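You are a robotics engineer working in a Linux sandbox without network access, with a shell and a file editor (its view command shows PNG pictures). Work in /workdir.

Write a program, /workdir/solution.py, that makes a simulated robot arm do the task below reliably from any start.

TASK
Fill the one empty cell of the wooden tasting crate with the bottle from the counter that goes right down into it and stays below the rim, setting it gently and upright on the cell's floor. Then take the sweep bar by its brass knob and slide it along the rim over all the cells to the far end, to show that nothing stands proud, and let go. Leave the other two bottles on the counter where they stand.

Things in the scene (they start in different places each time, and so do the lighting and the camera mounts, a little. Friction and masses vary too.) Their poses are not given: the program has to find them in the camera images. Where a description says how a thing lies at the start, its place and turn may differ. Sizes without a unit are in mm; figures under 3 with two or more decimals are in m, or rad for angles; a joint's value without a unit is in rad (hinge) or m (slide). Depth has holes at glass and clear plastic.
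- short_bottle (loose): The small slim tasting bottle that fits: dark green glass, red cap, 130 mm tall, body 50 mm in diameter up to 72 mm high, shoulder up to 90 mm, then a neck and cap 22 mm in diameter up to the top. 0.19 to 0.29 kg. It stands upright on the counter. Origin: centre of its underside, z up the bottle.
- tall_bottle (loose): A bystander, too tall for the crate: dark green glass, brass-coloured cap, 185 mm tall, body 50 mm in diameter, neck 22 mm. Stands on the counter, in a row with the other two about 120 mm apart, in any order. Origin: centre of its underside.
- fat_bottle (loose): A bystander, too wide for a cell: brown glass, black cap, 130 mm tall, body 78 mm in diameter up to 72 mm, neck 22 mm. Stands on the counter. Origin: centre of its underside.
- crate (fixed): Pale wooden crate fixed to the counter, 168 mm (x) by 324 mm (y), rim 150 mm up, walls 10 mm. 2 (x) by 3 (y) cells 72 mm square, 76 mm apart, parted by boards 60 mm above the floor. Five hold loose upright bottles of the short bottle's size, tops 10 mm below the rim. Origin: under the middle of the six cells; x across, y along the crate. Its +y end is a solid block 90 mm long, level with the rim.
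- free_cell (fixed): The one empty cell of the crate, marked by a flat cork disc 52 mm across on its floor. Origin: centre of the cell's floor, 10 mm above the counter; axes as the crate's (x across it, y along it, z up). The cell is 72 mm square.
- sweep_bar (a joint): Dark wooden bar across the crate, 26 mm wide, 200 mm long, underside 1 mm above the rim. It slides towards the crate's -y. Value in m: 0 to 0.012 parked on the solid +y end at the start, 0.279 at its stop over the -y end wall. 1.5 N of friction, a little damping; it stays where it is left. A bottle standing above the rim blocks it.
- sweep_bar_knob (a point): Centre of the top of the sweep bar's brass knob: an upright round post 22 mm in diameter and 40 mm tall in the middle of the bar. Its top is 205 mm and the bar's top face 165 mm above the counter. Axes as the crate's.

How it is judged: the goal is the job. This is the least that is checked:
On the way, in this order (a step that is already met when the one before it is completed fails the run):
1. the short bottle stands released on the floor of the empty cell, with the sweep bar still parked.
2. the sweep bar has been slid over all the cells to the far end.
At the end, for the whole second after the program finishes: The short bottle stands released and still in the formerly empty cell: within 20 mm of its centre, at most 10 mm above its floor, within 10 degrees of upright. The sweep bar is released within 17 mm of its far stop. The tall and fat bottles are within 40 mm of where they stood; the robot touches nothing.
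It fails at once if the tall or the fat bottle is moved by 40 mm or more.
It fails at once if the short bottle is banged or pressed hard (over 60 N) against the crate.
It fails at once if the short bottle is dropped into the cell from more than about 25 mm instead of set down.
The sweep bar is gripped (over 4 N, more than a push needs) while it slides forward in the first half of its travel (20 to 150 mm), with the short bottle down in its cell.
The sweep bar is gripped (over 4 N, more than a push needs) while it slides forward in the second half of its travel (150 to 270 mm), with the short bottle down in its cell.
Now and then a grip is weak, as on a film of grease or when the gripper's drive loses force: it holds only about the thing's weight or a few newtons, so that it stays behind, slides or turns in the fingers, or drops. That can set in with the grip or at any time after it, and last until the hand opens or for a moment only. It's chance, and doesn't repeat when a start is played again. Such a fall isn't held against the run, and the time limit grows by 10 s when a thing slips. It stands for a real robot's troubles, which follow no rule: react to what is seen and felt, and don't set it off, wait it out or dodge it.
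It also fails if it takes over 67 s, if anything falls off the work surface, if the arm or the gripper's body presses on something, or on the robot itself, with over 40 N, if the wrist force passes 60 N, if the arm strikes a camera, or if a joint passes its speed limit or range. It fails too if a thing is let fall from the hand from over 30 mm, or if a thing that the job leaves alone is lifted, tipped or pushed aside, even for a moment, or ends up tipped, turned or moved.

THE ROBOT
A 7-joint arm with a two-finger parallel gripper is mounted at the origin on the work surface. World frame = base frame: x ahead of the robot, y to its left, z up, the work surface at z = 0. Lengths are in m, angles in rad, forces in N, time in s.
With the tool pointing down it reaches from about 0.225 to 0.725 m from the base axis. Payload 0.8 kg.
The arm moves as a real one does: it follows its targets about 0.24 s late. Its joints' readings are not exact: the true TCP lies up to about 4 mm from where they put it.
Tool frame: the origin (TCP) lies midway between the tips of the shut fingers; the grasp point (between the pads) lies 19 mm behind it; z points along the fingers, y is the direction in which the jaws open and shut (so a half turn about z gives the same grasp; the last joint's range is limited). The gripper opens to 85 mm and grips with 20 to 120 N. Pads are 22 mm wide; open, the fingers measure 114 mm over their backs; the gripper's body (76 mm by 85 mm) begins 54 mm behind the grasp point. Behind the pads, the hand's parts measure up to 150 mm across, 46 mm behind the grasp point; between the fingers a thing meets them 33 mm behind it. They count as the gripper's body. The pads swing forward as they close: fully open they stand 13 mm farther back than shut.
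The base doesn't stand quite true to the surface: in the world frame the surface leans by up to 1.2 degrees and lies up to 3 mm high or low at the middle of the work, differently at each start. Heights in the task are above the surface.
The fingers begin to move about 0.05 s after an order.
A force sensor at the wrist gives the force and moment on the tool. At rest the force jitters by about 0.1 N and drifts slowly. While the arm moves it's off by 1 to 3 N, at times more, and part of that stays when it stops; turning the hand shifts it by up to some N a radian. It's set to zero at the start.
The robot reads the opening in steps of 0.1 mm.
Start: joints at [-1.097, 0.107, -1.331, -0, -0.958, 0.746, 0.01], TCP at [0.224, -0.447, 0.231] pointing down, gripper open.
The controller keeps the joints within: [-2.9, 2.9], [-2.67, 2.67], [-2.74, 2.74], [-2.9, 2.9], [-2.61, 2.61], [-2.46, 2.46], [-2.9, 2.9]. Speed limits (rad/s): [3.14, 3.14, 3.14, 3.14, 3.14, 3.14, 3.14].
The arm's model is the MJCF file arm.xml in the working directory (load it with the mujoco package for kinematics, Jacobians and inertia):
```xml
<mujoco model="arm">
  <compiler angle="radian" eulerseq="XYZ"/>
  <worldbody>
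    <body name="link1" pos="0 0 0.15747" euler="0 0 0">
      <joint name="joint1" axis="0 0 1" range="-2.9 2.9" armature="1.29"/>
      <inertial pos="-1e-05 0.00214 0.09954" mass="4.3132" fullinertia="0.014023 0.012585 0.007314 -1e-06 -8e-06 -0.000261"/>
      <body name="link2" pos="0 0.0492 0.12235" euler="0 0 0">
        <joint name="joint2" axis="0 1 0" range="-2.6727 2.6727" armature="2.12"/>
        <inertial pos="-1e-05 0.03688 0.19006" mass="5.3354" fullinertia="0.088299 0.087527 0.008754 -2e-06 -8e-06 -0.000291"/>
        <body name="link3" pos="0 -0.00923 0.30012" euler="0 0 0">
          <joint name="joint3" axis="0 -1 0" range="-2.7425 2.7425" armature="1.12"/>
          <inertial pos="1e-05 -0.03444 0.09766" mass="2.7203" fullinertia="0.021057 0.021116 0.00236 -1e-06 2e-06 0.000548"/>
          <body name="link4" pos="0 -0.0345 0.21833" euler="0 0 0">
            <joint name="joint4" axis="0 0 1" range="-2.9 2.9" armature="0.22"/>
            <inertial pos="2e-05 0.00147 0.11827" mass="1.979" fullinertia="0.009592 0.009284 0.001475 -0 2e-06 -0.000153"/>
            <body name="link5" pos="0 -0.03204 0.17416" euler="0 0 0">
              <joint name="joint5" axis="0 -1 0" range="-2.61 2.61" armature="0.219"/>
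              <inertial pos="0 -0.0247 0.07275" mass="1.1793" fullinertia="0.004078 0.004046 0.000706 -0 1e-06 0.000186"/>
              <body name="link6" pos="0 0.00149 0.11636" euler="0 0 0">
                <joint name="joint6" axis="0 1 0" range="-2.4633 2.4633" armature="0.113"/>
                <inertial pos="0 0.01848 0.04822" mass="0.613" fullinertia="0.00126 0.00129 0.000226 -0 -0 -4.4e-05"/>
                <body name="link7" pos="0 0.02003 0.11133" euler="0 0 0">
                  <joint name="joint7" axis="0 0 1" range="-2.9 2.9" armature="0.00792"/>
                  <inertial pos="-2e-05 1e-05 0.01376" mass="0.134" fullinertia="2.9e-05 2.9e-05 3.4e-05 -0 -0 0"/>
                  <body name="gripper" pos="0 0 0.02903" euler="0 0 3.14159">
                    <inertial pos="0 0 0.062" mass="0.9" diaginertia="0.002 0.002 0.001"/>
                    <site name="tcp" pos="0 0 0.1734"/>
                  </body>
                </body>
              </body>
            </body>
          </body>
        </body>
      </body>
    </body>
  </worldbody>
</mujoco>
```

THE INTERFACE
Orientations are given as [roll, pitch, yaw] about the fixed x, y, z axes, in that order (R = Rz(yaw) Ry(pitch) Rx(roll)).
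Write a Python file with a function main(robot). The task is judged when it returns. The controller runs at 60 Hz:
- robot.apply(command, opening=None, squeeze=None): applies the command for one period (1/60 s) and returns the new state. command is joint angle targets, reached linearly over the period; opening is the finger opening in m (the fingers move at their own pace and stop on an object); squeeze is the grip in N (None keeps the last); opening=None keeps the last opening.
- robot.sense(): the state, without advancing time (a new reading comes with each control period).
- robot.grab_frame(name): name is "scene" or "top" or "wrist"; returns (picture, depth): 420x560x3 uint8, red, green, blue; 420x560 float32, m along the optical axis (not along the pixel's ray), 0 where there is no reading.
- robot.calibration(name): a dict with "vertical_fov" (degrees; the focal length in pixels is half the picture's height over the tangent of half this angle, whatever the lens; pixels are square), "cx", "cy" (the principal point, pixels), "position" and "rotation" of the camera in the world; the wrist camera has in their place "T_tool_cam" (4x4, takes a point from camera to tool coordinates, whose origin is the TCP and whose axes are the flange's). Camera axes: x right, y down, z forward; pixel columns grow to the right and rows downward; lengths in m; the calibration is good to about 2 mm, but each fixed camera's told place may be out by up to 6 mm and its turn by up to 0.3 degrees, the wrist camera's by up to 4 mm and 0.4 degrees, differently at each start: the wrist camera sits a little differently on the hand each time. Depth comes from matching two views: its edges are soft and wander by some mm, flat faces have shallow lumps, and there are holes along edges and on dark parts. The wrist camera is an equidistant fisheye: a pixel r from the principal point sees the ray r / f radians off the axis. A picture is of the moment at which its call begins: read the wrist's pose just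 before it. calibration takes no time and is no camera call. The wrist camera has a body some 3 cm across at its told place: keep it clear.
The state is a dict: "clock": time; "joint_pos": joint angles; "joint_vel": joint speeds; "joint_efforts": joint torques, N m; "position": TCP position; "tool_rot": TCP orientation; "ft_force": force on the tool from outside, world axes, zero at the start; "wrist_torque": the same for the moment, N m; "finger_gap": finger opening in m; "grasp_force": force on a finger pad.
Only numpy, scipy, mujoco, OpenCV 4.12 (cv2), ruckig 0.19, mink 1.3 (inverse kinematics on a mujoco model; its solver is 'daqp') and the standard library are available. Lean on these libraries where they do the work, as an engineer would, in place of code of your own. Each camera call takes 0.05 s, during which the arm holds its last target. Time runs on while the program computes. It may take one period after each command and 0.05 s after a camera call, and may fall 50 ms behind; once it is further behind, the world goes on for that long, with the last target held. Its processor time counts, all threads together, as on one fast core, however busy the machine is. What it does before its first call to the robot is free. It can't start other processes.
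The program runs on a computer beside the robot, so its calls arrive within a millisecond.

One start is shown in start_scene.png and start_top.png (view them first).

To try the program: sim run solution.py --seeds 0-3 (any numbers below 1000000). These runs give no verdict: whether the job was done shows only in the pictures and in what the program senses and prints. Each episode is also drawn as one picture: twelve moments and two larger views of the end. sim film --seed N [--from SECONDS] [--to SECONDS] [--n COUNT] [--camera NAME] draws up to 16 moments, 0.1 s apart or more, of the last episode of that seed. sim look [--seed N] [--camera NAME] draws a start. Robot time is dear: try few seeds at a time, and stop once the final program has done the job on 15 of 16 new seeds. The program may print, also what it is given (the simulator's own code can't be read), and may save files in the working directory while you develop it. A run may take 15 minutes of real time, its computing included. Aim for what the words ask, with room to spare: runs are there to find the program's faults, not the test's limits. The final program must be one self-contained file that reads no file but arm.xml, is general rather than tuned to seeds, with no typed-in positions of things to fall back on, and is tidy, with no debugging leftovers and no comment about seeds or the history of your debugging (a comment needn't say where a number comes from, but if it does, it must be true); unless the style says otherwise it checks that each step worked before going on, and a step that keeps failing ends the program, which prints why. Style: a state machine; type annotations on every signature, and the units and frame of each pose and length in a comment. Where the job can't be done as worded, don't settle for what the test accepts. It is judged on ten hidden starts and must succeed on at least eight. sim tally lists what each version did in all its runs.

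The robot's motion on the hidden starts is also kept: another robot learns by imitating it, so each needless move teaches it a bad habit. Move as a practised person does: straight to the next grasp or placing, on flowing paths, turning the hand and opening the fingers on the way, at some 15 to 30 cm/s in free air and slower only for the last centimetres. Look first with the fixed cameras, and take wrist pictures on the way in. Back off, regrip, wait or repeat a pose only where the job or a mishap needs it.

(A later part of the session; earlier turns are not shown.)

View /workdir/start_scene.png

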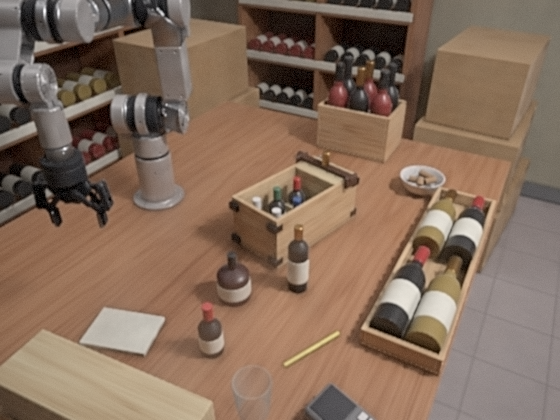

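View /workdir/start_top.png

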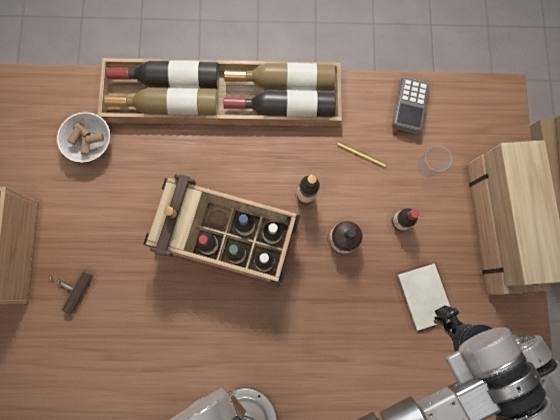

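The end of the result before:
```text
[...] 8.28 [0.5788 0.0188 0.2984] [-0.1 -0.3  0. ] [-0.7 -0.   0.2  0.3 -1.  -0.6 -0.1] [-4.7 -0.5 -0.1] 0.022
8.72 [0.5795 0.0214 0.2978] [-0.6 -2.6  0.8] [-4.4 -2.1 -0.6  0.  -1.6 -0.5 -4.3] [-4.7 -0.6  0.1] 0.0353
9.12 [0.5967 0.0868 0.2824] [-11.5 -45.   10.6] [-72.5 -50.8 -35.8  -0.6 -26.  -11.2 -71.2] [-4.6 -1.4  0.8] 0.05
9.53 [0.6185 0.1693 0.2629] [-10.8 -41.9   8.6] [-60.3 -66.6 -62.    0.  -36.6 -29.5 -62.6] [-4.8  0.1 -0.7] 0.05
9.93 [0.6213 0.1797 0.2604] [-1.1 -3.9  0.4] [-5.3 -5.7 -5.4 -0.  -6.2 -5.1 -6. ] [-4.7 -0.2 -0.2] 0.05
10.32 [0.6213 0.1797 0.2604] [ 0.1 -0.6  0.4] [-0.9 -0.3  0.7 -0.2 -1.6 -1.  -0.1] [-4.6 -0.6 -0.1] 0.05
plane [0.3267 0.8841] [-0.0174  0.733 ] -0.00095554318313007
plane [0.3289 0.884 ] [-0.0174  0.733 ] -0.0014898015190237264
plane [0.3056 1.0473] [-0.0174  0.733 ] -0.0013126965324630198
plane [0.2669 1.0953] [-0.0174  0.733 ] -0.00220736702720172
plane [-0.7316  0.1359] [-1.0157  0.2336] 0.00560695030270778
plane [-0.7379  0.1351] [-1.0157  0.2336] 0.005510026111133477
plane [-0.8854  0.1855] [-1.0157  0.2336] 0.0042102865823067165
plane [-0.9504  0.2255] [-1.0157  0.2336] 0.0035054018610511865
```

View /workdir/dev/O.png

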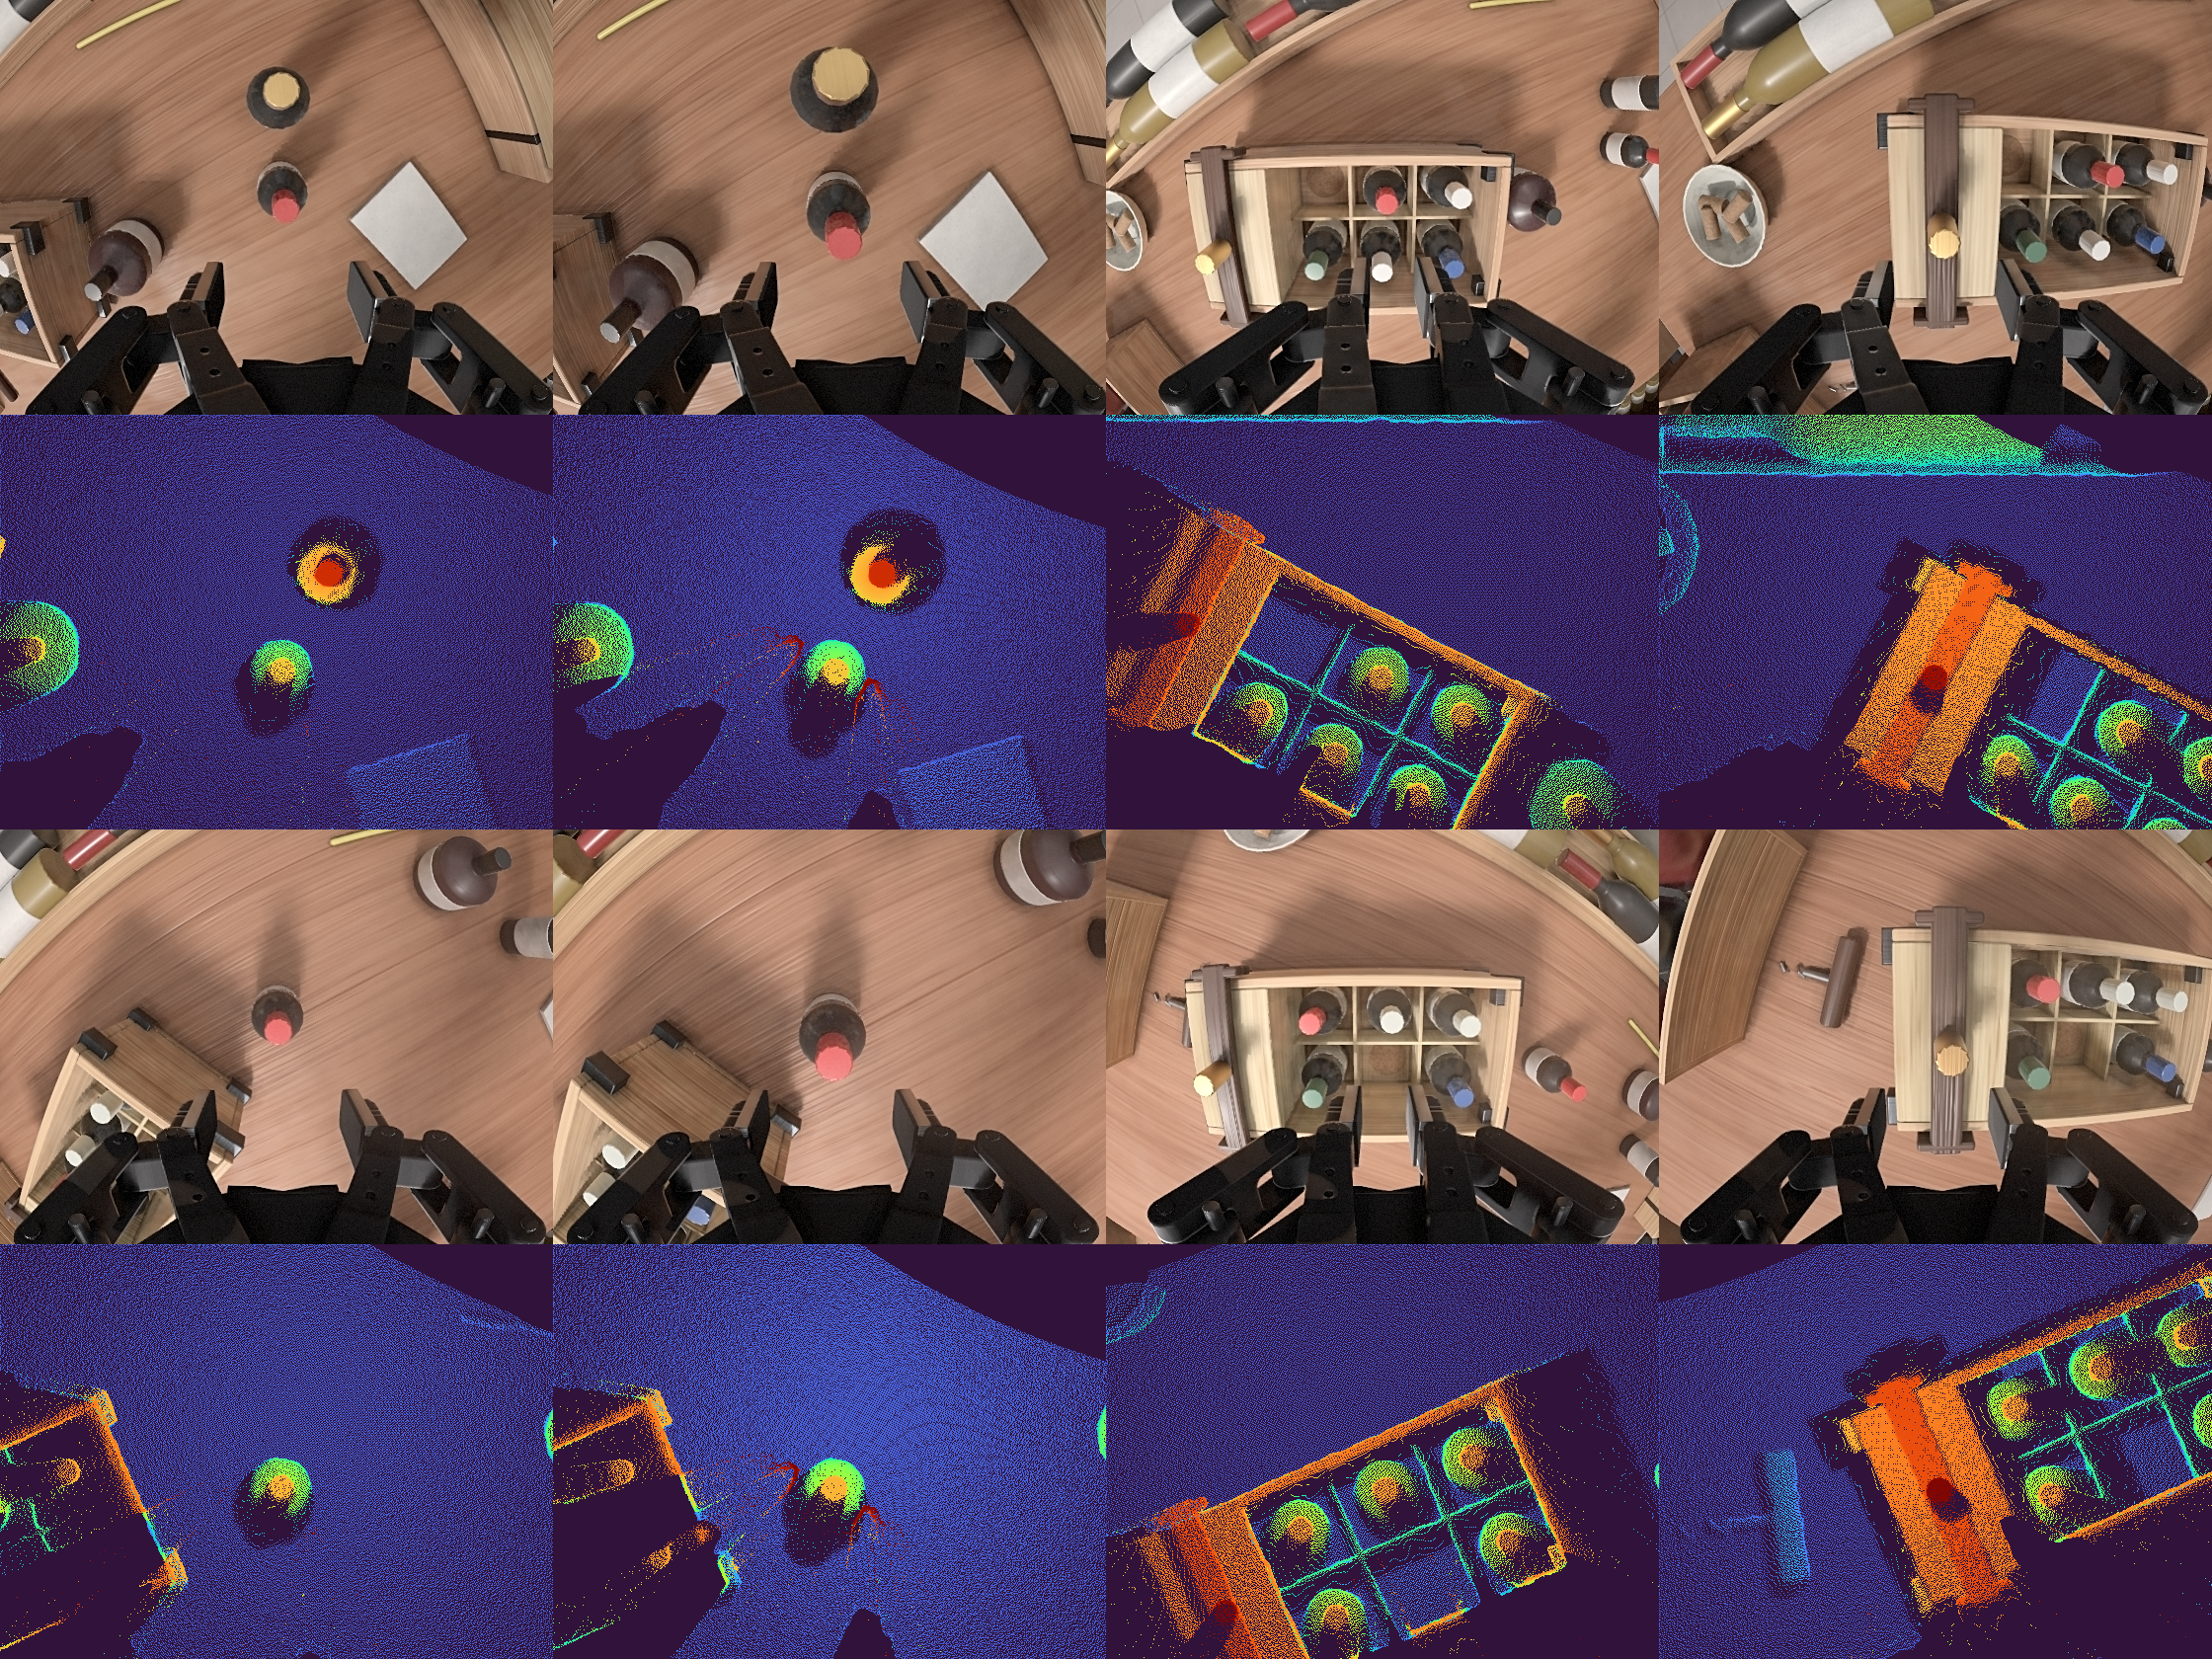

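```bash
cd /workdir; cat > solution.py <<'E'
"""Put the short bottle into the crate's empty cell, then sweep the bar along the rim.

Units are m, rad, s and N throughout. Frames:
  world    the robot's base frame.
  counter  the world frame tilted and raised so that z = 0 is the counter's surface.
           Every point and pose is in this frame unless its comment says otherwise.
  crate    origin under the middle of the six cells, x across, y towards the solid end.
  tool     origin at the TCP, z along the fingers, y along the jaws' travel.
A hand pose is [x, y, z, roll, pitch, yaw] of the TCP; roll = pitch = 0 points straight down.
"""
from __future__ import annotations

from dataclasses import dataclass
from enum import Enum, auto
from typing import Any, Callable

import cv2
import mink
import mujoco
import numpy as np
import ruckig
from scipy.optimize import least_squares
from scipy.spatial.transform import Rotation

Array = np.ndarray
PathTest = Callable[[Array], Array]  # N hand poses -> N flags "free of obstacles"
DT = 1 / 60  # s, control period
LAG = 0.24  # s by which the arm trails its targets
ROWS, COLUMNS = 420, 560  # pixels

# The things, in m; heights are above the counter, plan positions in the crate frame.
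BOTTLE_HEIGHT, BODY_RADIUS, NECK_RADIUS = 0.130, 0.025, 0.011
RIM, CELL_FLOOR = 0.150, 0.010
CRATE_HALF = np.array([0.084, 0.162])  # half the outline
CRATE_MIDDLE = np.array([0.0, 0.040])  # middle of the outline
POCKET_HALF = np.array([0.074, 0.112])  # half the opening that holds the cells
CELLS = np.array([[x, y] for x in (-0.038, 0.038) for y in (-0.076, 0.0, 0.076)])
KNOB_TOP = 0.205
BAR_STOP_Y, BAR_TRAVEL = -0.117, 0.279

# The handling.
REACH = (0.22, 0.73)  # m from the base axis
NECK_DEPTH = 0.021  # m of neck between the pads: keeps the knuckles above the rim
KNOB_DEPTH = 0.027  # m of knob between the pads
CLEAR_HEIGHT = 0.228  # m, TCP height at which the empty hand passes over everything
OPEN_GAP, RELEASE_GAP = 0.055, 0.031  # m; the second fits inside a cell
BOTTLE_SQUEEZE, KNOB_SQUEEZE = 35.0, 25.0  # N
TRAVEL_SPEED, VERTICAL_SPEED, SWEEP_SPEED, CREEP_SPEED = 0.28, 0.20, 0.16, 0.008  # m/s
TURN_SPEED = 1.2  # rad/s
TOUCH_FORCE, JAM_FORCE = 3.5, 14.0  # N
MAX_TRIES = 4


class Failure(Exception):
    """The job cannot go on; the message says why."""


# ---------------------------------------------------------------- geometry

def rotation(rpy: Array) -> Array:
    """Rotation matrix of [roll, pitch, yaw] (rad, fixed axes)."""
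    return Rotation.from_euler("xyz", rpy).as_matrix()


DOWN = np.diag([1.0, -1.0, -1.0])  # tool axes of a hand pose whose angles are all zero


def spin(xy: Array, angle: float) -> Array:
    """Plan vectors turned about z by `angle` (rad)."""
    c, s = np.cos(angle), np.sin(angle)
    return xy @ np.array([[c, s], [-s, c]])


def length(vectors: Array) -> Array:
    return np.linalg.norm(vectors, axis=-1)


def box_distance(points: Array, half: Array) -> Array:
    """Signed distance (m) from a box of half sizes `half` about the points' origin."""
    over = np.abs(points) - half
    return length(np.maximum(over, 0)) + np.minimum(over.max(axis=-1), 0)


def nearest_jaw_yaw(yaw: float, near: float) -> float:
    """The half-turn equivalent of `yaw` that is closest to `near` (rad)."""
    return near + (yaw - near + np.pi / 2) % np.pi - np.pi / 2


@dataclass
class Crate:
    origin: Array  # m, counter frame
    yaw: float  # rad, counter frame

    def inside(self, points: Array) -> Array:
        """Counter-frame points in the crate frame (m)."""
        offset = points - self.origin
        return np.concatenate([spin(offset[..., :2], -self.yaw), offset[..., 2:]], axis=-1)

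    def point(self, x: float, y: float, z: float) -> Array:
        """A crate-frame point in the counter frame (m)."""
        return self.origin + np.r_[spin(np.array([x, y]), self.yaw), z]

    def gap_to(self, points: Array) -> Array:
        """Signed plan distance (m) of counter-frame points from the outline."""
        return box_distance(self.inside(points)[..., :2] - CRATE_MIDDLE, CRATE_HALF)


class HeightMap:
    """The highest point (m) in each square of a plan grid about the robot's base."""

    STEP, SPAN = 0.006, 0.9  # m

    def __init__(self, points: Array) -> None:
        self.size = round(2 * self.SPAN / self.STEP) + 1
        self.grid = np.zeros((self.size, self.size), np.float32)
        np.maximum.at(self.grid, self.index(points), points[:, 2].astype(np.float32))

    def index(self, points: Array) -> tuple[Array, Array]:
        ij = np.rint((points[..., :2] + self.SPAN) / self.STEP).astype(int).clip(0, self.size - 1)
        return ij[..., 0], ij[..., 1]

    def grown(self, radius: float) -> HeightMap:
        """Widens every thing in the map by `radius` (m)."""
        width = 2 * round(radius / self.STEP) + 1
        self.grid = cv2.dilate(self.grid, cv2.getStructuringElement(cv2.MORPH_ELLIPSE, (width, width)))
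        return self

    def at(self, points: Array) -> Array:
        return self.grid[self.index(points)]


# ---------------------------------------------------------------- seeing

@dataclass
class Cloud:
    points: Array  # N x 3, m
    colours: Array  # N x 3, red, green, blue

    def where(self, keep: Array) -> Cloud:
        return Cloud(self.points[keep], self.colours[keep])

    def red(self) -> Array:
        r, g, b = self.colours.T.astype(np.float32)
        return self.points[(r > 1.65 * g) & (b > 0.85 * g) & (r > 1.5 * b) & (r > 70)]


class Camera:
    def __init__(self, robot: Any, name: str) -> None:
        self.robot, self.name = robot, name
        self.calibration = told = robot.calibration(name)
        focal = ROWS / 2 / np.tan(np.radians(told["vertical_fov"]) / 2)  # pixels
        row, column = np.mgrid[:ROWS, :COLUMNS].astype(np.float32)
        x, y = (column - told["cx"]) / focal, (row - told["cy"]) / focal
        if name == "wrist":
            angle = np.hypot(x, y) + 1e-9
            x, y = x * np.tan(angle) / angle, y * np.tan(angle) / angle
        self.rays = np.stack([x, y, np.ones_like(x)], axis=-1).reshape(-1, 3)  # camera frame

    def grab(self, turn: Array, place: Array) -> Cloud:
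        """A picture's points in the frame in which the camera has this turn and place (m)."""
        picture, depth = self.robot.grab_frame(self.name)
        seen = np.flatnonzero(depth)
        points = self.rays.take(seen, axis=0) * depth.take(seen)[:, None]
        return Cloud(points @ turn.T + place, picture.reshape(-1, 3).take(seen, axis=0))

    def grab_world(self) -> Cloud:
        """A fixed camera's points in the world frame."""
        return self.grab(rotation(self.calibration["rotation"]), self.calibration["position"])


def fit_counter(points: Array) -> Array:
    """[a, b, c] of the surface z = a x + b y + c among world-frame points (m)."""
    points = points[::11]
    points = points[(length(points[:, :2]) < REACH[1]) & (points[:, 0] > 0.15) & (abs(points[:, 2]) < 0.03)]
    if len(points) < 200:
        raise Failure("the counter is not in view")
    design = np.c_[points[:, :2], np.ones(len(points))]
    keep = np.ones(len(points), bool)
    for tolerance in (0.010, 0.005, 0.003, 0.003):
        plane = np.linalg.lstsq(design[keep], points[keep, 2], rcond=None)[0]
        keep = abs(design @ plane - points[:, 2]) < tolerance
    return plane


def counter_frame(plane: Array) -> tuple[Array, Array]:
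    """Axes and origin (m) of the counter frame in the world frame."""
    return rotation(np.array([plane[1], -plane[0], 0.0])), np.array([0.0, 0.0, plane[2]])


def find_crate(points: Array) -> Crate:
    """Matches the plan of the rim and the solid end against a view from above."""
    level = HeightMap(points[(abs(points[:, 2] - RIM) < 0.03) & (points[:, 0] > 0)])
    first = level.size // 2 - 10  # the rows behind the robot are left out
    seen = (level.grid[first:] > 0).astype(np.float32)
    half = 36  # grid squares
    plan = np.stack(np.mgrid[-half:half + 1, -half:half + 1], axis=-1) * level.STEP
    best, crate = 0.0, None
    for yaw in np.radians(np.arange(-180, 180, 4)):
        local = spin(plan, -yaw)
        outside = box_distance(local, CRATE_HALF)
        wood = (outside < 0.001) & (box_distance(local + CRATE_MIDDLE, POCKET_HALF) > -0.001)
        template = np.where(wood, 1.0, -0.5 * (outside < 0.03)).astype(np.float32) / wood.sum()
        _, score, _, (j, i) = cv2.minMaxLoc(cv2.matchTemplate(seen, template.astype(np.float32), cv2.TM_CCORR))
        if score > best:
            middle = (np.array([i + first, j]) + half) * level.STEP - level.SPAN
            best, crate = score, Crate(np.r_[middle - spin(CRATE_MIDDLE, yaw), 0.0], yaw)
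    if crate is None or best < 0.4:
        raise Failure("the crate is not in view")
    return crate


def find_free_cell(points: Array, crate: Crate) -> Array:
    """Centre (m, crate frame) of the one cell in which no bottle stands."""
    local = crate.inside(points[crate.gap_to(points) < 0])
    filled = [np.sum((length(local[:, :2] - cell) < 0.018) & (local[:, 2] > 0.075)) for cell in CELLS]
    emptiest, second = np.argsort(filled)[:2]
    if filled[emptiest] > 0.4 * filled[second]:
        raise Failure("no single empty cell can be told")
    return CELLS[emptiest]


def find_short_bottle(cloud: Cloud, crate: Crate) -> Array:
    """Top (m) of the red cap that stands within reach, outside the crate, at the right height."""
    red = cloud.red()
    red = red[(abs(red[:, 2] - 0.12) < 0.025) & (length(red[:, :2]) < REACH[1]) & (crate.gap_to(red) > 0.005)]
    red = red[HeightMap(cloud.points).grown(0.015).at(red) < BOTTLE_HEIGHT + 0.02]
    near = length(red[:, None, :2] - red[:, :2]) < 2 * NECK_RADIUS
    if len(red) == 0 or near.sum(axis=1).max() < 8:
        raise Failure("the short bottle is not in view")
    return np.r_[red[near[near.sum(axis=1).argmax()], :2].mean(axis=0), BOTTLE_HEIGHT]


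def find_post_top(points: Array, guess: Array, within: float, rise: float) -> Array | None:
    """Centre (m) of the flat top of an upright 22 mm post, a cap or the knob.

    It is sought up to `within` sideways and `rise` up or down from `guess` (m).
    """
    points = points[abs(points[:, 2] - guess[2]) < rise]
    points = points[length(points[:, :2] - guess[:2]) < within + NECK_RADIUS]
    if len(points) < 60:
        return None
    counts, edges = np.histogram(points[:, 2], np.arange(guess[2] - rise, guess[2] + rise + 0.002, 0.001))
    height = edges[np.convolve(counts, np.ones(3), "same").argmax()] + 0.0005
    face = points[abs(points[:, 2] - height) < 0.002]
    for radius in (0.018, 0.014):
        face = face[length(face[:, :2] - np.median(face[:, :2], axis=0)) < radius]
        if len(face) < 40:
            return None
    moments = cv2.moments(cv2.convexHull((face[:, :2] * 1000).astype(np.float32)))  # mm
    if not 0.55 < moments["m00"] / (np.pi * (NECK_RADIUS * 1000) ** 2) < 1.5:
        return None
    return np.r_[np.array([moments["m10"], moments["m01"]]) / moments["m00"] / 1000, np.median(face[:, 2])]


def refine_crate(points: Array, crate: Crate) -> Crate | None:
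    """Fits the walls and the rim to a wrist view, starting from `crate`."""
    points = points[::5]
    points = points[abs(points[:, 2] - 0.125) < 0.037]
    local = crate.inside(points[crate.gap_to(points) < 0.015])
    local = local[(local[:, 1] < 0.132) & (length(local[:, None, :2] - CELLS).min(axis=1) > 0.022)]
    if len(local) < 200:
        return None
    local = local[::max(1, len(local) // 700)]

    def misfit(shift: Array) -> Array:
        """Distance (m) from the wood, were the crate moved by [x, y, z, yaw] in its own frame."""
        xy = spin(local[:, :2] - shift[:2], -shift[3])
        plan = np.maximum(box_distance(xy - CRATE_MIDDLE, CRATE_HALF), -box_distance(xy, POCKET_HALF))
        above = local[:, 2] - shift[2] - RIM
        return np.hypot(np.maximum(plan, 0), np.maximum(above, 0)) + np.minimum(np.maximum(plan, above), 0)

    counts, edges = np.histogram(local[:, 2] - RIM, np.arange(-0.012, 0.0125, 0.002))
    steps = np.arange(-0.015, 0.016, 0.005)
    starts = [np.array([x, y, edges[counts.argmax()] + 0.001, 0.0]) for x in steps for y in steps]
    start = min(starts, key=lambda shift: np.minimum(abs(misfit(shift)), 0.004).sum())
    fit = least_squares(misfit, start, loss="cauchy", f_scale=0.001, x_scale=[1, 1, 1, 10], max_nfev=20, ftol=1e-4)
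    if np.mean(abs(fit.fun) < 0.002) < 0.5:
        return None
    return Crate(crate.point(*fit.x[:3]), crate.yaw + fit.x[3])


# ---------------------------------------------------------------- moving

def stroke(change: Array, speed: float) -> Array:
    """Jerk-limited progress, 0 to 1 for each period, through a change of hand pose at `speed` (m/s)."""
    span = max(length(change[:3]), length(change[3:]) * speed / TURN_SPEED, 1e-5)  # m
    request = ruckig.InputParameter(1)
    request.current_position, request.target_position = [0.0], [span]
    request.max_velocity, request.max_acceleration, request.max_jerk = [speed], [0.8], [5.0]
    trajectory = ruckig.Trajectory(1)
    ruckig.Ruckig(1).calculate(request, trajectory)
    times = np.append(np.arange(DT, trajectory.duration, DT), trajectory.duration)
    return np.array([trajectory.at_time(t)[0][0] for t in times]) / span


class Arm:
    """Plays a queue of hand poses. Straight strokes are laid over one another, which rounds the corners."""

    def __init__(self, robot: Any, model: mujoco.MjModel, plane: Array) -> None:
        self.robot, self.state = robot, robot.sense()
        self.axes, self.origin = counter_frame(plane)  # world frame
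        self.joints = mink.Configuration(model, self.state["joint_pos"])
        self.hand_task = mink.FrameTask("tcp", "site", position_cost=1.0, orientation_cost=0.3, lm_damping=1e-4)
        self.elbow_task = mink.PostureTask(model, cost=np.array([1, 1, 1, 100, 1, 1, 1]) * 1e-4)
        self.elbow_task.set_target(self.state["joint_pos"])
        self.limits = [mink.ConfigurationLimit(model, min_distance_from_limits=0.05),
                       mink.VelocityLimit(model, {model.joint(i).name: 2.2 for i in range(model.njnt)})]
        self.plan = self.pose[None]  # the pose last ordered, then one for each period to come
        self.opening, self.squeeze = OPEN_GAP, BOTTLE_SQUEEZE

    @property
    def position(self) -> Array:
        """Measured TCP position (m)."""
        return (self.state["position"] - self.origin) @ self.axes

    @property
    def turn(self) -> Array:
        """Measured tool axes."""
        return self.axes.T @ rotation(self.state["tool_rot"])

    @property
    def pose(self) -> Array:
        """Measured hand pose."""
        return np.r_[self.position, Rotation.from_matrix(self.turn @ DOWN).as_euler("xyz")]

    @property
    def force(self) -> Array:
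        """Force on the tool (N), with the sensor's slowly changing offset."""
        return self.state["ft_force"] @ self.axes

    @property
    def goal(self) -> Array:
        """The hand pose in which the plan ends."""
        return self.plan[-1].copy()

    def overlaid(self, change: Array, progress: Array, delay: int) -> Array:
        """The plan with a stroke added that begins `delay` periods from now."""
        share = np.r_[np.zeros(delay + 1), progress]
        count = np.arange(max(len(share), len(self.plan)))
        return self.plan.take(count, axis=0, mode="clip") + share.take(count, mode="clip")[:, None] * change

    def shift(self, change: Array, speed: float, free: PathTest | None = None) -> None:
        """Adds a stroke (m, rad; 3 or 6 values), begun as early as `free` allows."""
        change = np.pad(change, (0, 6 - len(change)))
        progress = stroke(change, speed)
        for delay in [*range(0, len(self.plan) - 1, 2), len(self.plan) - 1]:
            plan = self.overlaid(change, progress, delay)
            if free is None or free(plan[delay:]).all():
                break
        self.plan = plan

    def go_to(self, position: Array, speed: float, free: PathTest | None = None) -> None:
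        """Adds a stroke to a TCP position (m)."""
        self.shift(position - self.goal[:3], speed, free)

    def go_to_height(self, z: float, free: PathTest | None = None, speed: float = VERTICAL_SPEED) -> None:
        """Adds a vertical stroke to a TCP height (m)."""
        self.go_to(np.r_[self.goal[:2], z], speed, free)

    def go_over(self, point: Array, yaw: float, free: PathTest | None = None, pitch: float = 0.0) -> None:
        """Adds a level stroke to above `point` (m), turning the hand (rad) on the way."""
        self.shift(np.r_[point[:2], self.goal[2], 0.0, pitch, yaw] - self.goal, TRAVEL_SPEED, free)

    def halt(self) -> None:
        """Drops the plan and brakes smoothly."""
        step = self.plan[min(1, len(self.plan) - 1)] - self.plan[0]
        self.plan = self.plan[0] + np.cumsum(np.r_[0, np.linspace(1, 0, 12)])[:, None] * step

    def stay(self) -> None:
        """Drops the plan and takes back the lead that it had over the hand, as is needed at a contact."""
        self.plan = np.r_[self.position, self.plan[0, 3:]][None]

    def tick(self) -> None:
        if len(self.plan) > 1:
            self.plan = self.plan[1:]
        pose = self.plan[0]
        turn = mink.SO3.from_matrix(self.axes @ rotation(pose[3:]) @ DOWN)
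        self.hand_task.set_target(mink.SE3.from_rotation_and_translation(turn, self.axes @ pose[:3] + self.origin))
        speeds = mink.solve_ik(self.joints, [self.hand_task, self.elbow_task], DT, "daqp", 1e-6, limits=self.limits)
        self.joints.integrate_inplace(speeds, DT)
        self.state = self.robot.apply(self.joints.q, self.opening, self.squeeze)

    def run(self, until: Callable[[], bool] = lambda: False, linger: float = 2 * LAG) -> bool:
        """Plays the plan, then holds for `linger` (s). Returns True as soon as `until` holds."""
        idle = 0.0
        while not until():
            if len(self.plan) == 1:
                if idle >= linger:
                    return False
                idle += DT
            self.tick()
        return True

    def within(self, distance: float) -> bool:
        """Whether the TCP is within `distance` (m) of the plan's end."""
        return bool(length(self.position - self.goal[:3]) < distance)

    def holds(self) -> bool:
        """Whether a 22 mm post is between the pads."""
        return bool(abs(self.state["finger_gap"] - 2 * NECK_RADIUS) < 0.007)

    def grip(self, squeeze: float) -> bool:
        """Closes the fingers with `squeeze` (N); True if they press on a 22 mm post."""
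        self.opening, self.squeeze = 0.0, squeeze
        self.run(lambda: self.holds() and self.state["grasp_force"] > 0.7 * squeeze, linger=0.9)
        return self.holds()

    def open_to(self, gap: float) -> bool:
        """Opens the fingers to `gap` (m); True once they are there."""
        self.opening = gap
        return self.run(lambda: self.state["finger_gap"] > gap - 0.002, linger=1.0)


def above_or_over(height: float, column: Array, slack: float) -> PathTest:
    """Frees the poses above `height`, and those within `slack` of the vertical through `column` (m)."""
    return lambda poses: (poses[:, 2] >= height) | (length(poses[:, :2] - column[:2]) < slack)


# ---------------------------------------------------------------- the job

class State(Enum):
    REACH_BOTTLE = auto()
    GRASP_BOTTLE = auto()
    CARRY = auto()
    SET_DOWN = auto()
    RELEASE = auto()
    FIND_BOTTLE = auto()
    REACH_KNOB = auto()
    GRASP_KNOB = auto()
    SWEEP = auto()
    LET_GO = auto()
    DONE = auto()


class Job:
    """One method for each state; it does the step, checks it and returns the next state."""

    def __init__(self, robot: Any, model: mujoco.MjModel) -> None:
        self.wrist, self.top = Camera(robot, "wrist"), Camera(robot, "top")
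        above, aside = self.top.grab_world(), Camera(robot, "scene").grab_world()
        self.top_plane = fit_counter(above.points)
        self.arm = Arm(robot, model, (self.top_plane + fit_counter(aside.points)) / 2)
        cloud = self.levelled(above)
        self.crate = find_crate(cloud.points)
        self.cell = find_free_cell(cloud.points, self.crate)  # m, crate frame
        self.cap = find_short_bottle(cloud, self.crate)  # m, centre of the short bottle's top
        others = cloud.where((length(cloud.points[:, :2] - self.cap[:2]) > BODY_RADIUS + 0.012)
                             & (length(cloud.points[:, :2] - self.arm.position[:2]) > 0.10)
                             & (cloud.points[:, 2] > 0.02) & (cloud.points[:, 2] < CLEAR_HEIGHT))
        self.obstacles = others.points  # m
        self.under_bottle = HeightMap(self.obstacles).grown(BODY_RADIUS + 0.02)
        self.held_cap = np.zeros(3)  # m, the held bottle's top from the TCP, as the wrist camera sees it
        self.jaw_bias = 0.0  # m, the tool y at which the wrist camera sees a thing that is centred in the jaws
        self.bar_y = BAR_STOP_Y + BAR_TRAVEL  # m, crate frame

    def run(self) -> None:
        state = State.REACH_BOTTLE
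        tries = dict.fromkeys(State, 0)
        while state is not State.DONE:
            tries[state] += 1
            if tries[state] > MAX_TRIES:
                raise Failure(f"{state.name} was tried {MAX_TRIES} times without getting the job done")
            state = getattr(self, state.name.lower())()

    def retry(self, reason: str, state: State) -> State:
        print(f"{self.arm.state['clock']:.1f} s: {reason}; going on with {state.name}")
        return state

    def levelled(self, cloud: Cloud) -> Cloud:
        """The top camera's world-frame cloud in the counter frame."""
        axes, origin = counter_frame(self.top_plane)
        return Cloud((cloud.points - origin) @ axes, cloud.colours)

    def look(self) -> Cloud:
        """A wrist picture."""
        arm, mount = self.arm, self.wrist.calibration["T_tool_cam"]
        arm.state = arm.robot.sense()
        place = mount[:3, 3] - [0.0, self.jaw_bias, 0.0]  # m, tool frame
        return self.wrist.grab(arm.turn @ mount[:3, :3], arm.position + arm.turn @ place)

    def grasp_yaw(self) -> float:
        """The hand's yaw (rad) that keeps the knuckles off the bottle's neighbours with the least turning."""
        near = self.obstacles[(self.obstacles[:, 2] > 0.10) & (length(self.obstacles[:, :2] - self.cap[:2]) < 0.13)]
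        now = self.arm.goal[5]
        natural = (now + nearest_jaw_yaw(self.crate.yaw, 0.0)) / 2

        def cost(yaw: float) -> float:
            room = box_distance(spin(near[:, :2] - self.cap[:2], -yaw), np.array([0.020, 0.075]))  # m
            return 0.01 * abs(yaw - natural) - room.min(initial=0.025)

        return min(natural + np.radians(np.arange(-90, 91, 5)), key=cost)

    def rise_and_descend(self, point: Array, yaw: float) -> None:
        """Plans the empty hand's way up, across and down to a TCP position (m) and yaw (rad)."""
        arm, start = self.arm, self.arm.goal
        arm.go_to_height(max(CLEAR_HEIGHT, start[2]))
        arm.go_over(point, yaw, above_or_over(KNOB_TOP - 0.008, start, 0.003))
        arm.go_to_height(point[2], above_or_over(KNOB_TOP + 0.012, point, 0.012))

    def reach_bottle(self) -> State:
        arm, grasp = self.arm, np.array([0.0, 0.0, -NECK_DEPTH])
        arm.opening = OPEN_GAP
        self.rise_and_descend(self.cap + grasp, self.grasp_yaw())
        for distance in (0.135, 0.085):  # m still to go at each wrist picture
            arm.run(lambda: arm.within(distance))
            cap = find_post_top(self.look().points, self.cap, 0.02, 0.014)
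            if cap is None:
                arm.halt()
                return self.retry("the cap is not where it was seen", State.FIND_BOTTLE)
            self.cap = cap
            arm.go_to(cap + grasp, 0.05)
        rest = arm.force
        arm.run(lambda: arm.within(0.004) or arm.force[2] - rest[2] > JAM_FORCE)
        if not arm.within(0.004):
            arm.stay()
            return self.retry("the fingers did not get down around the neck", State.FIND_BOTTLE)
        return State.GRASP_BOTTLE

    def grasp_bottle(self) -> State:
        if not self.arm.grip(BOTTLE_SQUEEZE):
            return self.retry("the fingers missed the neck", State.FIND_BOTTLE)
        self.held_cap = np.array([0.0, 0.0, NECK_DEPTH])
        return State.CARRY

    def seat(self) -> Array:
        """The TCP position (m) at which the held bottle stands in the middle of the cell."""
        return self.crate.point(*self.cell, CELL_FLOOR + BOTTLE_HEIGHT) - self.held_cap

    def sight_cell(self) -> bool:
        """Measures the held cap and the crate in one wrist picture, in which the camera's errors cancel."""
        points = self.look().points
        cap = find_post_top(points, self.arm.position + [0.0, 0.0, 0.013], 0.008, 0.016)
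        crate = refine_crate(points, self.crate)
        if cap is not None:
            self.held_cap = cap - self.arm.position
        if crate is not None:
            self.crate = crate
        return cap is not None and crate is not None

    def carry(self) -> State:
        arm, start = self.arm, self.arm.goal
        hang = BOTTLE_HEIGHT - NECK_DEPTH  # m from the TCP down to the bottle's underside
        seat = self.seat()
        line = np.linspace(start[:3], seat, 80)
        height = max(self.under_bottle.at(line[self.crate.gap_to(line) > 0]).max(initial=0.0), RIM) + hang + 0.035

        def free(poses: Array) -> Array:
            needed = np.minimum(self.under_bottle.at(poses) + hang + 0.025, height - 0.005)
            return (poses[:, 2] > needed) | (length(poses[:, :2] - start[:2]) < 0.002)

        arm.go_to_height(height, speed=TRAVEL_SPEED)
        arm.go_over(seat, nearest_jaw_yaw(self.crate.yaw, 0.0), free)
        arm.go_to_height(RIM + hang + 0.022, above_or_over(height - 0.005, seat, 0.04))
        for distance in (0.05, 0.004, 0.001):  # m still to go at each wrist picture
            arm.run(lambda: not arm.holds() or length(arm.position[:2] - seat[:2]) < distance and arm.position[2] > RIM + hang)
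            if not arm.holds():
                arm.halt()
                return self.retry("the bottle slipped out of the fingers", State.FIND_BOTTLE)
            if self.sight_cell():
                return State.SET_DOWN
        raise Failure("the wrist camera cannot make out the crate and the held bottle")

    def set_down(self) -> State:
        arm, hover = self.arm, np.array([0.0, 0.0, 0.0015])
        seat = self.seat()
        arm.go_to(np.r_[seat[:2], arm.goal[2]], 0.08)
        arm.go_to_height(seat[2] + hover[2], above_or_over(seat[2] + RIM - CELL_FLOOR + 0.010, seat, 0.004), 0.15)
        rest = arm.force

        def trouble() -> bool:
            return not arm.holds() or arm.force[2] - rest[2] > JAM_FORCE

        arm.run(lambda: trouble() or arm.position[2] < seat[2] + 0.095)
        if not trouble():
            self.sight_cell()
            arm.go_to(self.seat() + hover, 0.05)
            arm.run(lambda: trouble() or arm.within(0.008))
        if not trouble():
            rest = arm.force
            arm.shift(np.array([0.0, 0.0, -0.02]), CREEP_SPEED)
            arm.run(lambda: not arm.holds() or arm.force[2] - rest[2] > TOUCH_FORCE)
        arm.stay()
        if not arm.holds():
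            return self.retry("the bottle slipped out of the fingers", State.FIND_BOTTLE)
        if arm.position[2] - self.seat()[2] > 0.02:
            return self.retry("the bottle met something above the cell's floor", State.CARRY)
        self.jaw_bias += float(self.held_cap @ arm.turn[:, 1])
        return State.RELEASE

    def release(self) -> State:
        if not self.arm.open_to(RELEASE_GAP):
            raise Failure("the fingers do not open in the cell")
        return State.REACH_KNOB

    def find_bottle(self) -> State:
        raise Failure("lost")

    def bottle_in_cell(self, cloud: Cloud) -> bool:
        return find_post_top(cloud.points, self.crate.point(*self.cell, CELL_FLOOR + BOTTLE_HEIGHT), 0.016, 0.008) is not None

    def reach_knob(self) -> State:
        arm, grasp = self.arm, np.array([0.0, 0.0, -KNOB_DEPTH])
        knob = self.crate.point(0.0, self.bar_y, KNOB_TOP)
        self.rise_and_descend(knob + grasp, nearest_jaw_yaw(self.crate.yaw, arm.goal[5]))
        arm.run(lambda: arm.position[2] > RIM + 0.012)
        arm.opening = OPEN_GAP
        if not self.bottle_in_cell(self.look()):
            arm.halt()
            return self.retry("the bottle is not standing in the cell", State.FIND_BOTTLE)
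        arm.run(lambda: length(arm.position[:2] - knob[:2]) < 0.075 and arm.position[2] > KNOB_TOP)
        knob = find_post_top(self.look().points, knob, 0.025, 0.012)
        if knob is None:
            arm.halt()
            return self.retry("the knob was not made out", State.REACH_KNOB)
        self.bar_y = self.crate.inside(knob)[1]
        arm.go_to(knob + grasp, 0.05)
        rest = arm.force
        arm.run(lambda: arm.within(0.004) or arm.force[2] - rest[2] > JAM_FORCE)
        if not arm.within(0.004):
            arm.stay()
            return self.retry("the fingers did not get down around the knob", State.REACH_KNOB)
        return State.GRASP_KNOB

    def grasp_knob(self) -> State:
        if not self.arm.grip(KNOB_SQUEEZE):
            self.arm.open_to(OPEN_GAP)
            return self.retry("the fingers missed the knob", State.REACH_KNOB)
        return State.SWEEP

    def sweep(self) -> State:
        arm, rest = self.arm, self.arm.force
        along = np.r_[spin(np.array([0.0, -1.0]), self.crate.yaw), 0.0]

        def to_go() -> float:
            return float(self.crate.inside(arm.position)[1] - BAR_STOP_Y)

        def weak() -> bool:
            return not arm.holds() or arm.state["grasp_force"] < 0.4 * KNOB_SQUEEZE

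        def follow_rail(limit: float) -> bool:
            """Yields to sideways force; True once the grip is weak or the bar resists with `limit` (N)."""
            push = arm.force - rest
            aside = push - along * (push @ along)
            arm.plan = arm.plan + np.r_[(aside - aside.clip(-4.0, 4.0)) * 0.0003 * DT, 0, 0, 0]
            return weak() or -push @ along > limit

        arm.shift(along * max(to_go() - 0.003, 0.0), SWEEP_SPEED)
        stopped = arm.run(lambda: follow_rail(JAM_FORCE) or arm.within(0.006)) and not arm.within(0.006)
        if not stopped:
            rest = rest + along * ((arm.force - rest) @ along)
            arm.shift(along * 0.012, CREEP_SPEED)
            arm.run(lambda: follow_rail(TOUCH_FORCE))
        lost = weak()
        arm.stay()
        self.bar_y = BAR_STOP_Y + to_go()
        if lost:
            arm.open_to(RELEASE_GAP)
            return self.retry("the grip on the knob went weak", State.GRASP_KNOB)
        if to_go() > 0.010:
            arm.open_to(OPEN_GAP)
            raise Failure(f"the bar is blocked {to_go() * 1000:.0f} mm short of its stop")
        return State.LET_GO

    def let_go(self) -> State:
        arm = self.arm
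        arm.opening = OPEN_GAP
        if not arm.run(lambda: arm.state["finger_gap"] > RELEASE_GAP, linger=1.0):
            raise Failure("the fingers do not let go of the knob")
        arm.go_to_height(CLEAR_HEIGHT + 0.01)
        arm.run(lambda: arm.within(0.003))
        knob = find_post_top(self.look().points, self.crate.point(0.0, BAR_STOP_Y, KNOB_TOP), 0.025, 0.012)
        if knob is None or self.crate.inside(knob)[1] - BAR_STOP_Y > 0.010:
            return self.retry("the bar is not at its stop", State.REACH_KNOB)
        return State.DONE


def main(robot: Any) -> None:
    cv2.setNumThreads(1)
    model = mujoco.MjModel.from_xml_path("arm.xml")
    try:
        Job(robot, model).run()
        print("The bottle stands in its cell and the bar is at the far end.")
    except Failure as failure:
        print(f"Stopped: {failure}.")
E
cat > dev/off.py <<'E'
import sys,glob,pickle,time; sys.path[:0]=['.','dev']
from solution import *
np.set_printoptions(precision=4,suppress=True,linewidth=150)
class F:
    def __init__(s,d):s.d=d
    def sense(s):return s.d['state']
    def calibration(s,n):return s.d['cal_'+n]
    def grab_frame(s,n):return s.d[n]
m=mujoco.MjModel.from_xml_path('arm.xml');J={}
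for i in 'cabae8 2c495f 78cfbd f8e723 d214ea 021b97 a684d2 8ae249'.split():
    t=time.time();r=F(pickle.load(open(f'dev/g_{i}.pkl','rb')));j=Job(r,m);J[i]=(j,r)
    print(i,j.crate,j.cell,j.cap,round(j.grasp_yaw(),2),round(time.time()-t,2))
for f,i in(('545','cabae8'),('496','2c495f')):
    log,pics,cal,cr,b,c=pickle.load(open(f'dev/probe_{f}.pkl','rb'));j,r=J[i]
    for k,(s,fr) in enumerate(pics):
        r.d['state']=s;r.d['wrist']=fr;t=time.time();P=j.look().points;t1=time.time()
        if k<3:print(find_post_top(P,j.cap,.02,.014),j.arm.position,t1-t,time.time()-t1)
        else:
            c=refine_crate(P,j.crate);print(c,time.time()-t1);kn=find_post_top(P,c.point(0,.162,.205),.025,.012);print('knob',kn is not None and c.inside(kn))
E
python dev/off.py
```

```text
cabae8 Crate(origin=array([0.5392, 0.0367, 0.    ]), yaw=np.float64(-0.4886921905584123)) [0.038 0.076] [ 0.4509 -0.343   0.13  ] -0.8 0.19
2c495f Crate(origin=array([0.4963, 0.1915, 0.    ]), yaw=np.float64(0.4188790204786391)) [-0.038  0.   ] [ 0.5447 -0.0365  0.13  ] -0.34 0.17
78cfbd Crate(origin=array([0.4697, 0.0355, 0.    ]), yaw=np.float64(-0.4188790204786391)) [ 0.038 -0.076] [ 0.5841 -0.3118  0.13  ] -0.76 0.19
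f8e723 Crate(origin=array([0.624, 0.032, 0.   ]), yaw=np.float64(0.0)) [0.038 0.   ] [ 0.5644 -0.3297  0.13  ] -1.08 0.18
d214ea Crate(origin=array([0.5677, 0.0749, 0.    ]), yaw=np.float64(-0.20943951023931956)) [-0.038 -0.076] [ 0.4998 -0.2732  0.13  ] -0.83 0.18
021b97 Crate(origin=array([0.5308, 0.1941, 0.    ]), yaw=np.float64(0.06981317007977318)) [0.038 0.   ] [ 0.4639 -0.1467  0.13  ] -1.04 0.18
a684d2 Crate(origin=array([0.4624, 0.0564, 0.    ]), yaw=np.float64(-0.13962634015954636)) [-0.038  0.   ] [ 0.4299 -0.3089  0.13  ] -0.62 0.18
8ae249 Crate(origin=array([0.5488, 0.2541, 0.    ]), yaw=np.float64(0.06981317007977318)) [-0.038  0.   ] [ 0.4301 -0.3496  0.13  ] -0.52 0.18
[ 0.4504 -0.3457  0.1283] [ 0.4281 -0.3485  0.2286] 0.0045664310455322266 0.0030059814453125
[ 0.4505 -0.3449  0.1281] [ 0.4498 -0.3389  0.23  ] 0.010238409042358398 0.0013794898986816406
[ 0.4501 -0.3454  0.1275] [ 0.4503 -0.34    0.1601] 0.004150390625 0.0012454986572265625
Crate(origin=array([ 0.5423,  0.04  , -0.0022]), yaw=np.float64(-0.48358870769656387)) 0.013178586959838867
knob [-0.0007  0.158   0.205 ]
Crate(origin=array([ 0.5421,  0.0423, -0.0039]), yaw=np.float64(-0.4824490176070773)) 0.012787818908691406
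knob [-0.0005  0.1586  0.2049]
[ 0.5556 -0.0434  0.1336] [ 0.5113 -0.0774  0.2271] 0.004332542419433594 0.00127410888671875
[ 0.556  -0.0423  0.1333] [ 0.5434 -0.0381  0.228 ] 0.004302978515625 0.0011341571807861328
[ 0.5552 -0.0421  0.1333] [ 0.5448 -0.0383  0.1581] 0.008842229843139648 0.0013165473937988281
Crate(origin=array([0.5004, 0.189 , 0.0021]), yaw=np.float64(0.4156290462415626)) 0.015545845031738281
knob [0.0008 0.1594 0.2047]
Crate(origin=array([0.4996, 0.1897, 0.0017]), yaw=np.float64(0.4148194127580358)) 0.014683008193969727
knob [0.0003 0.1602 0.2049]
```

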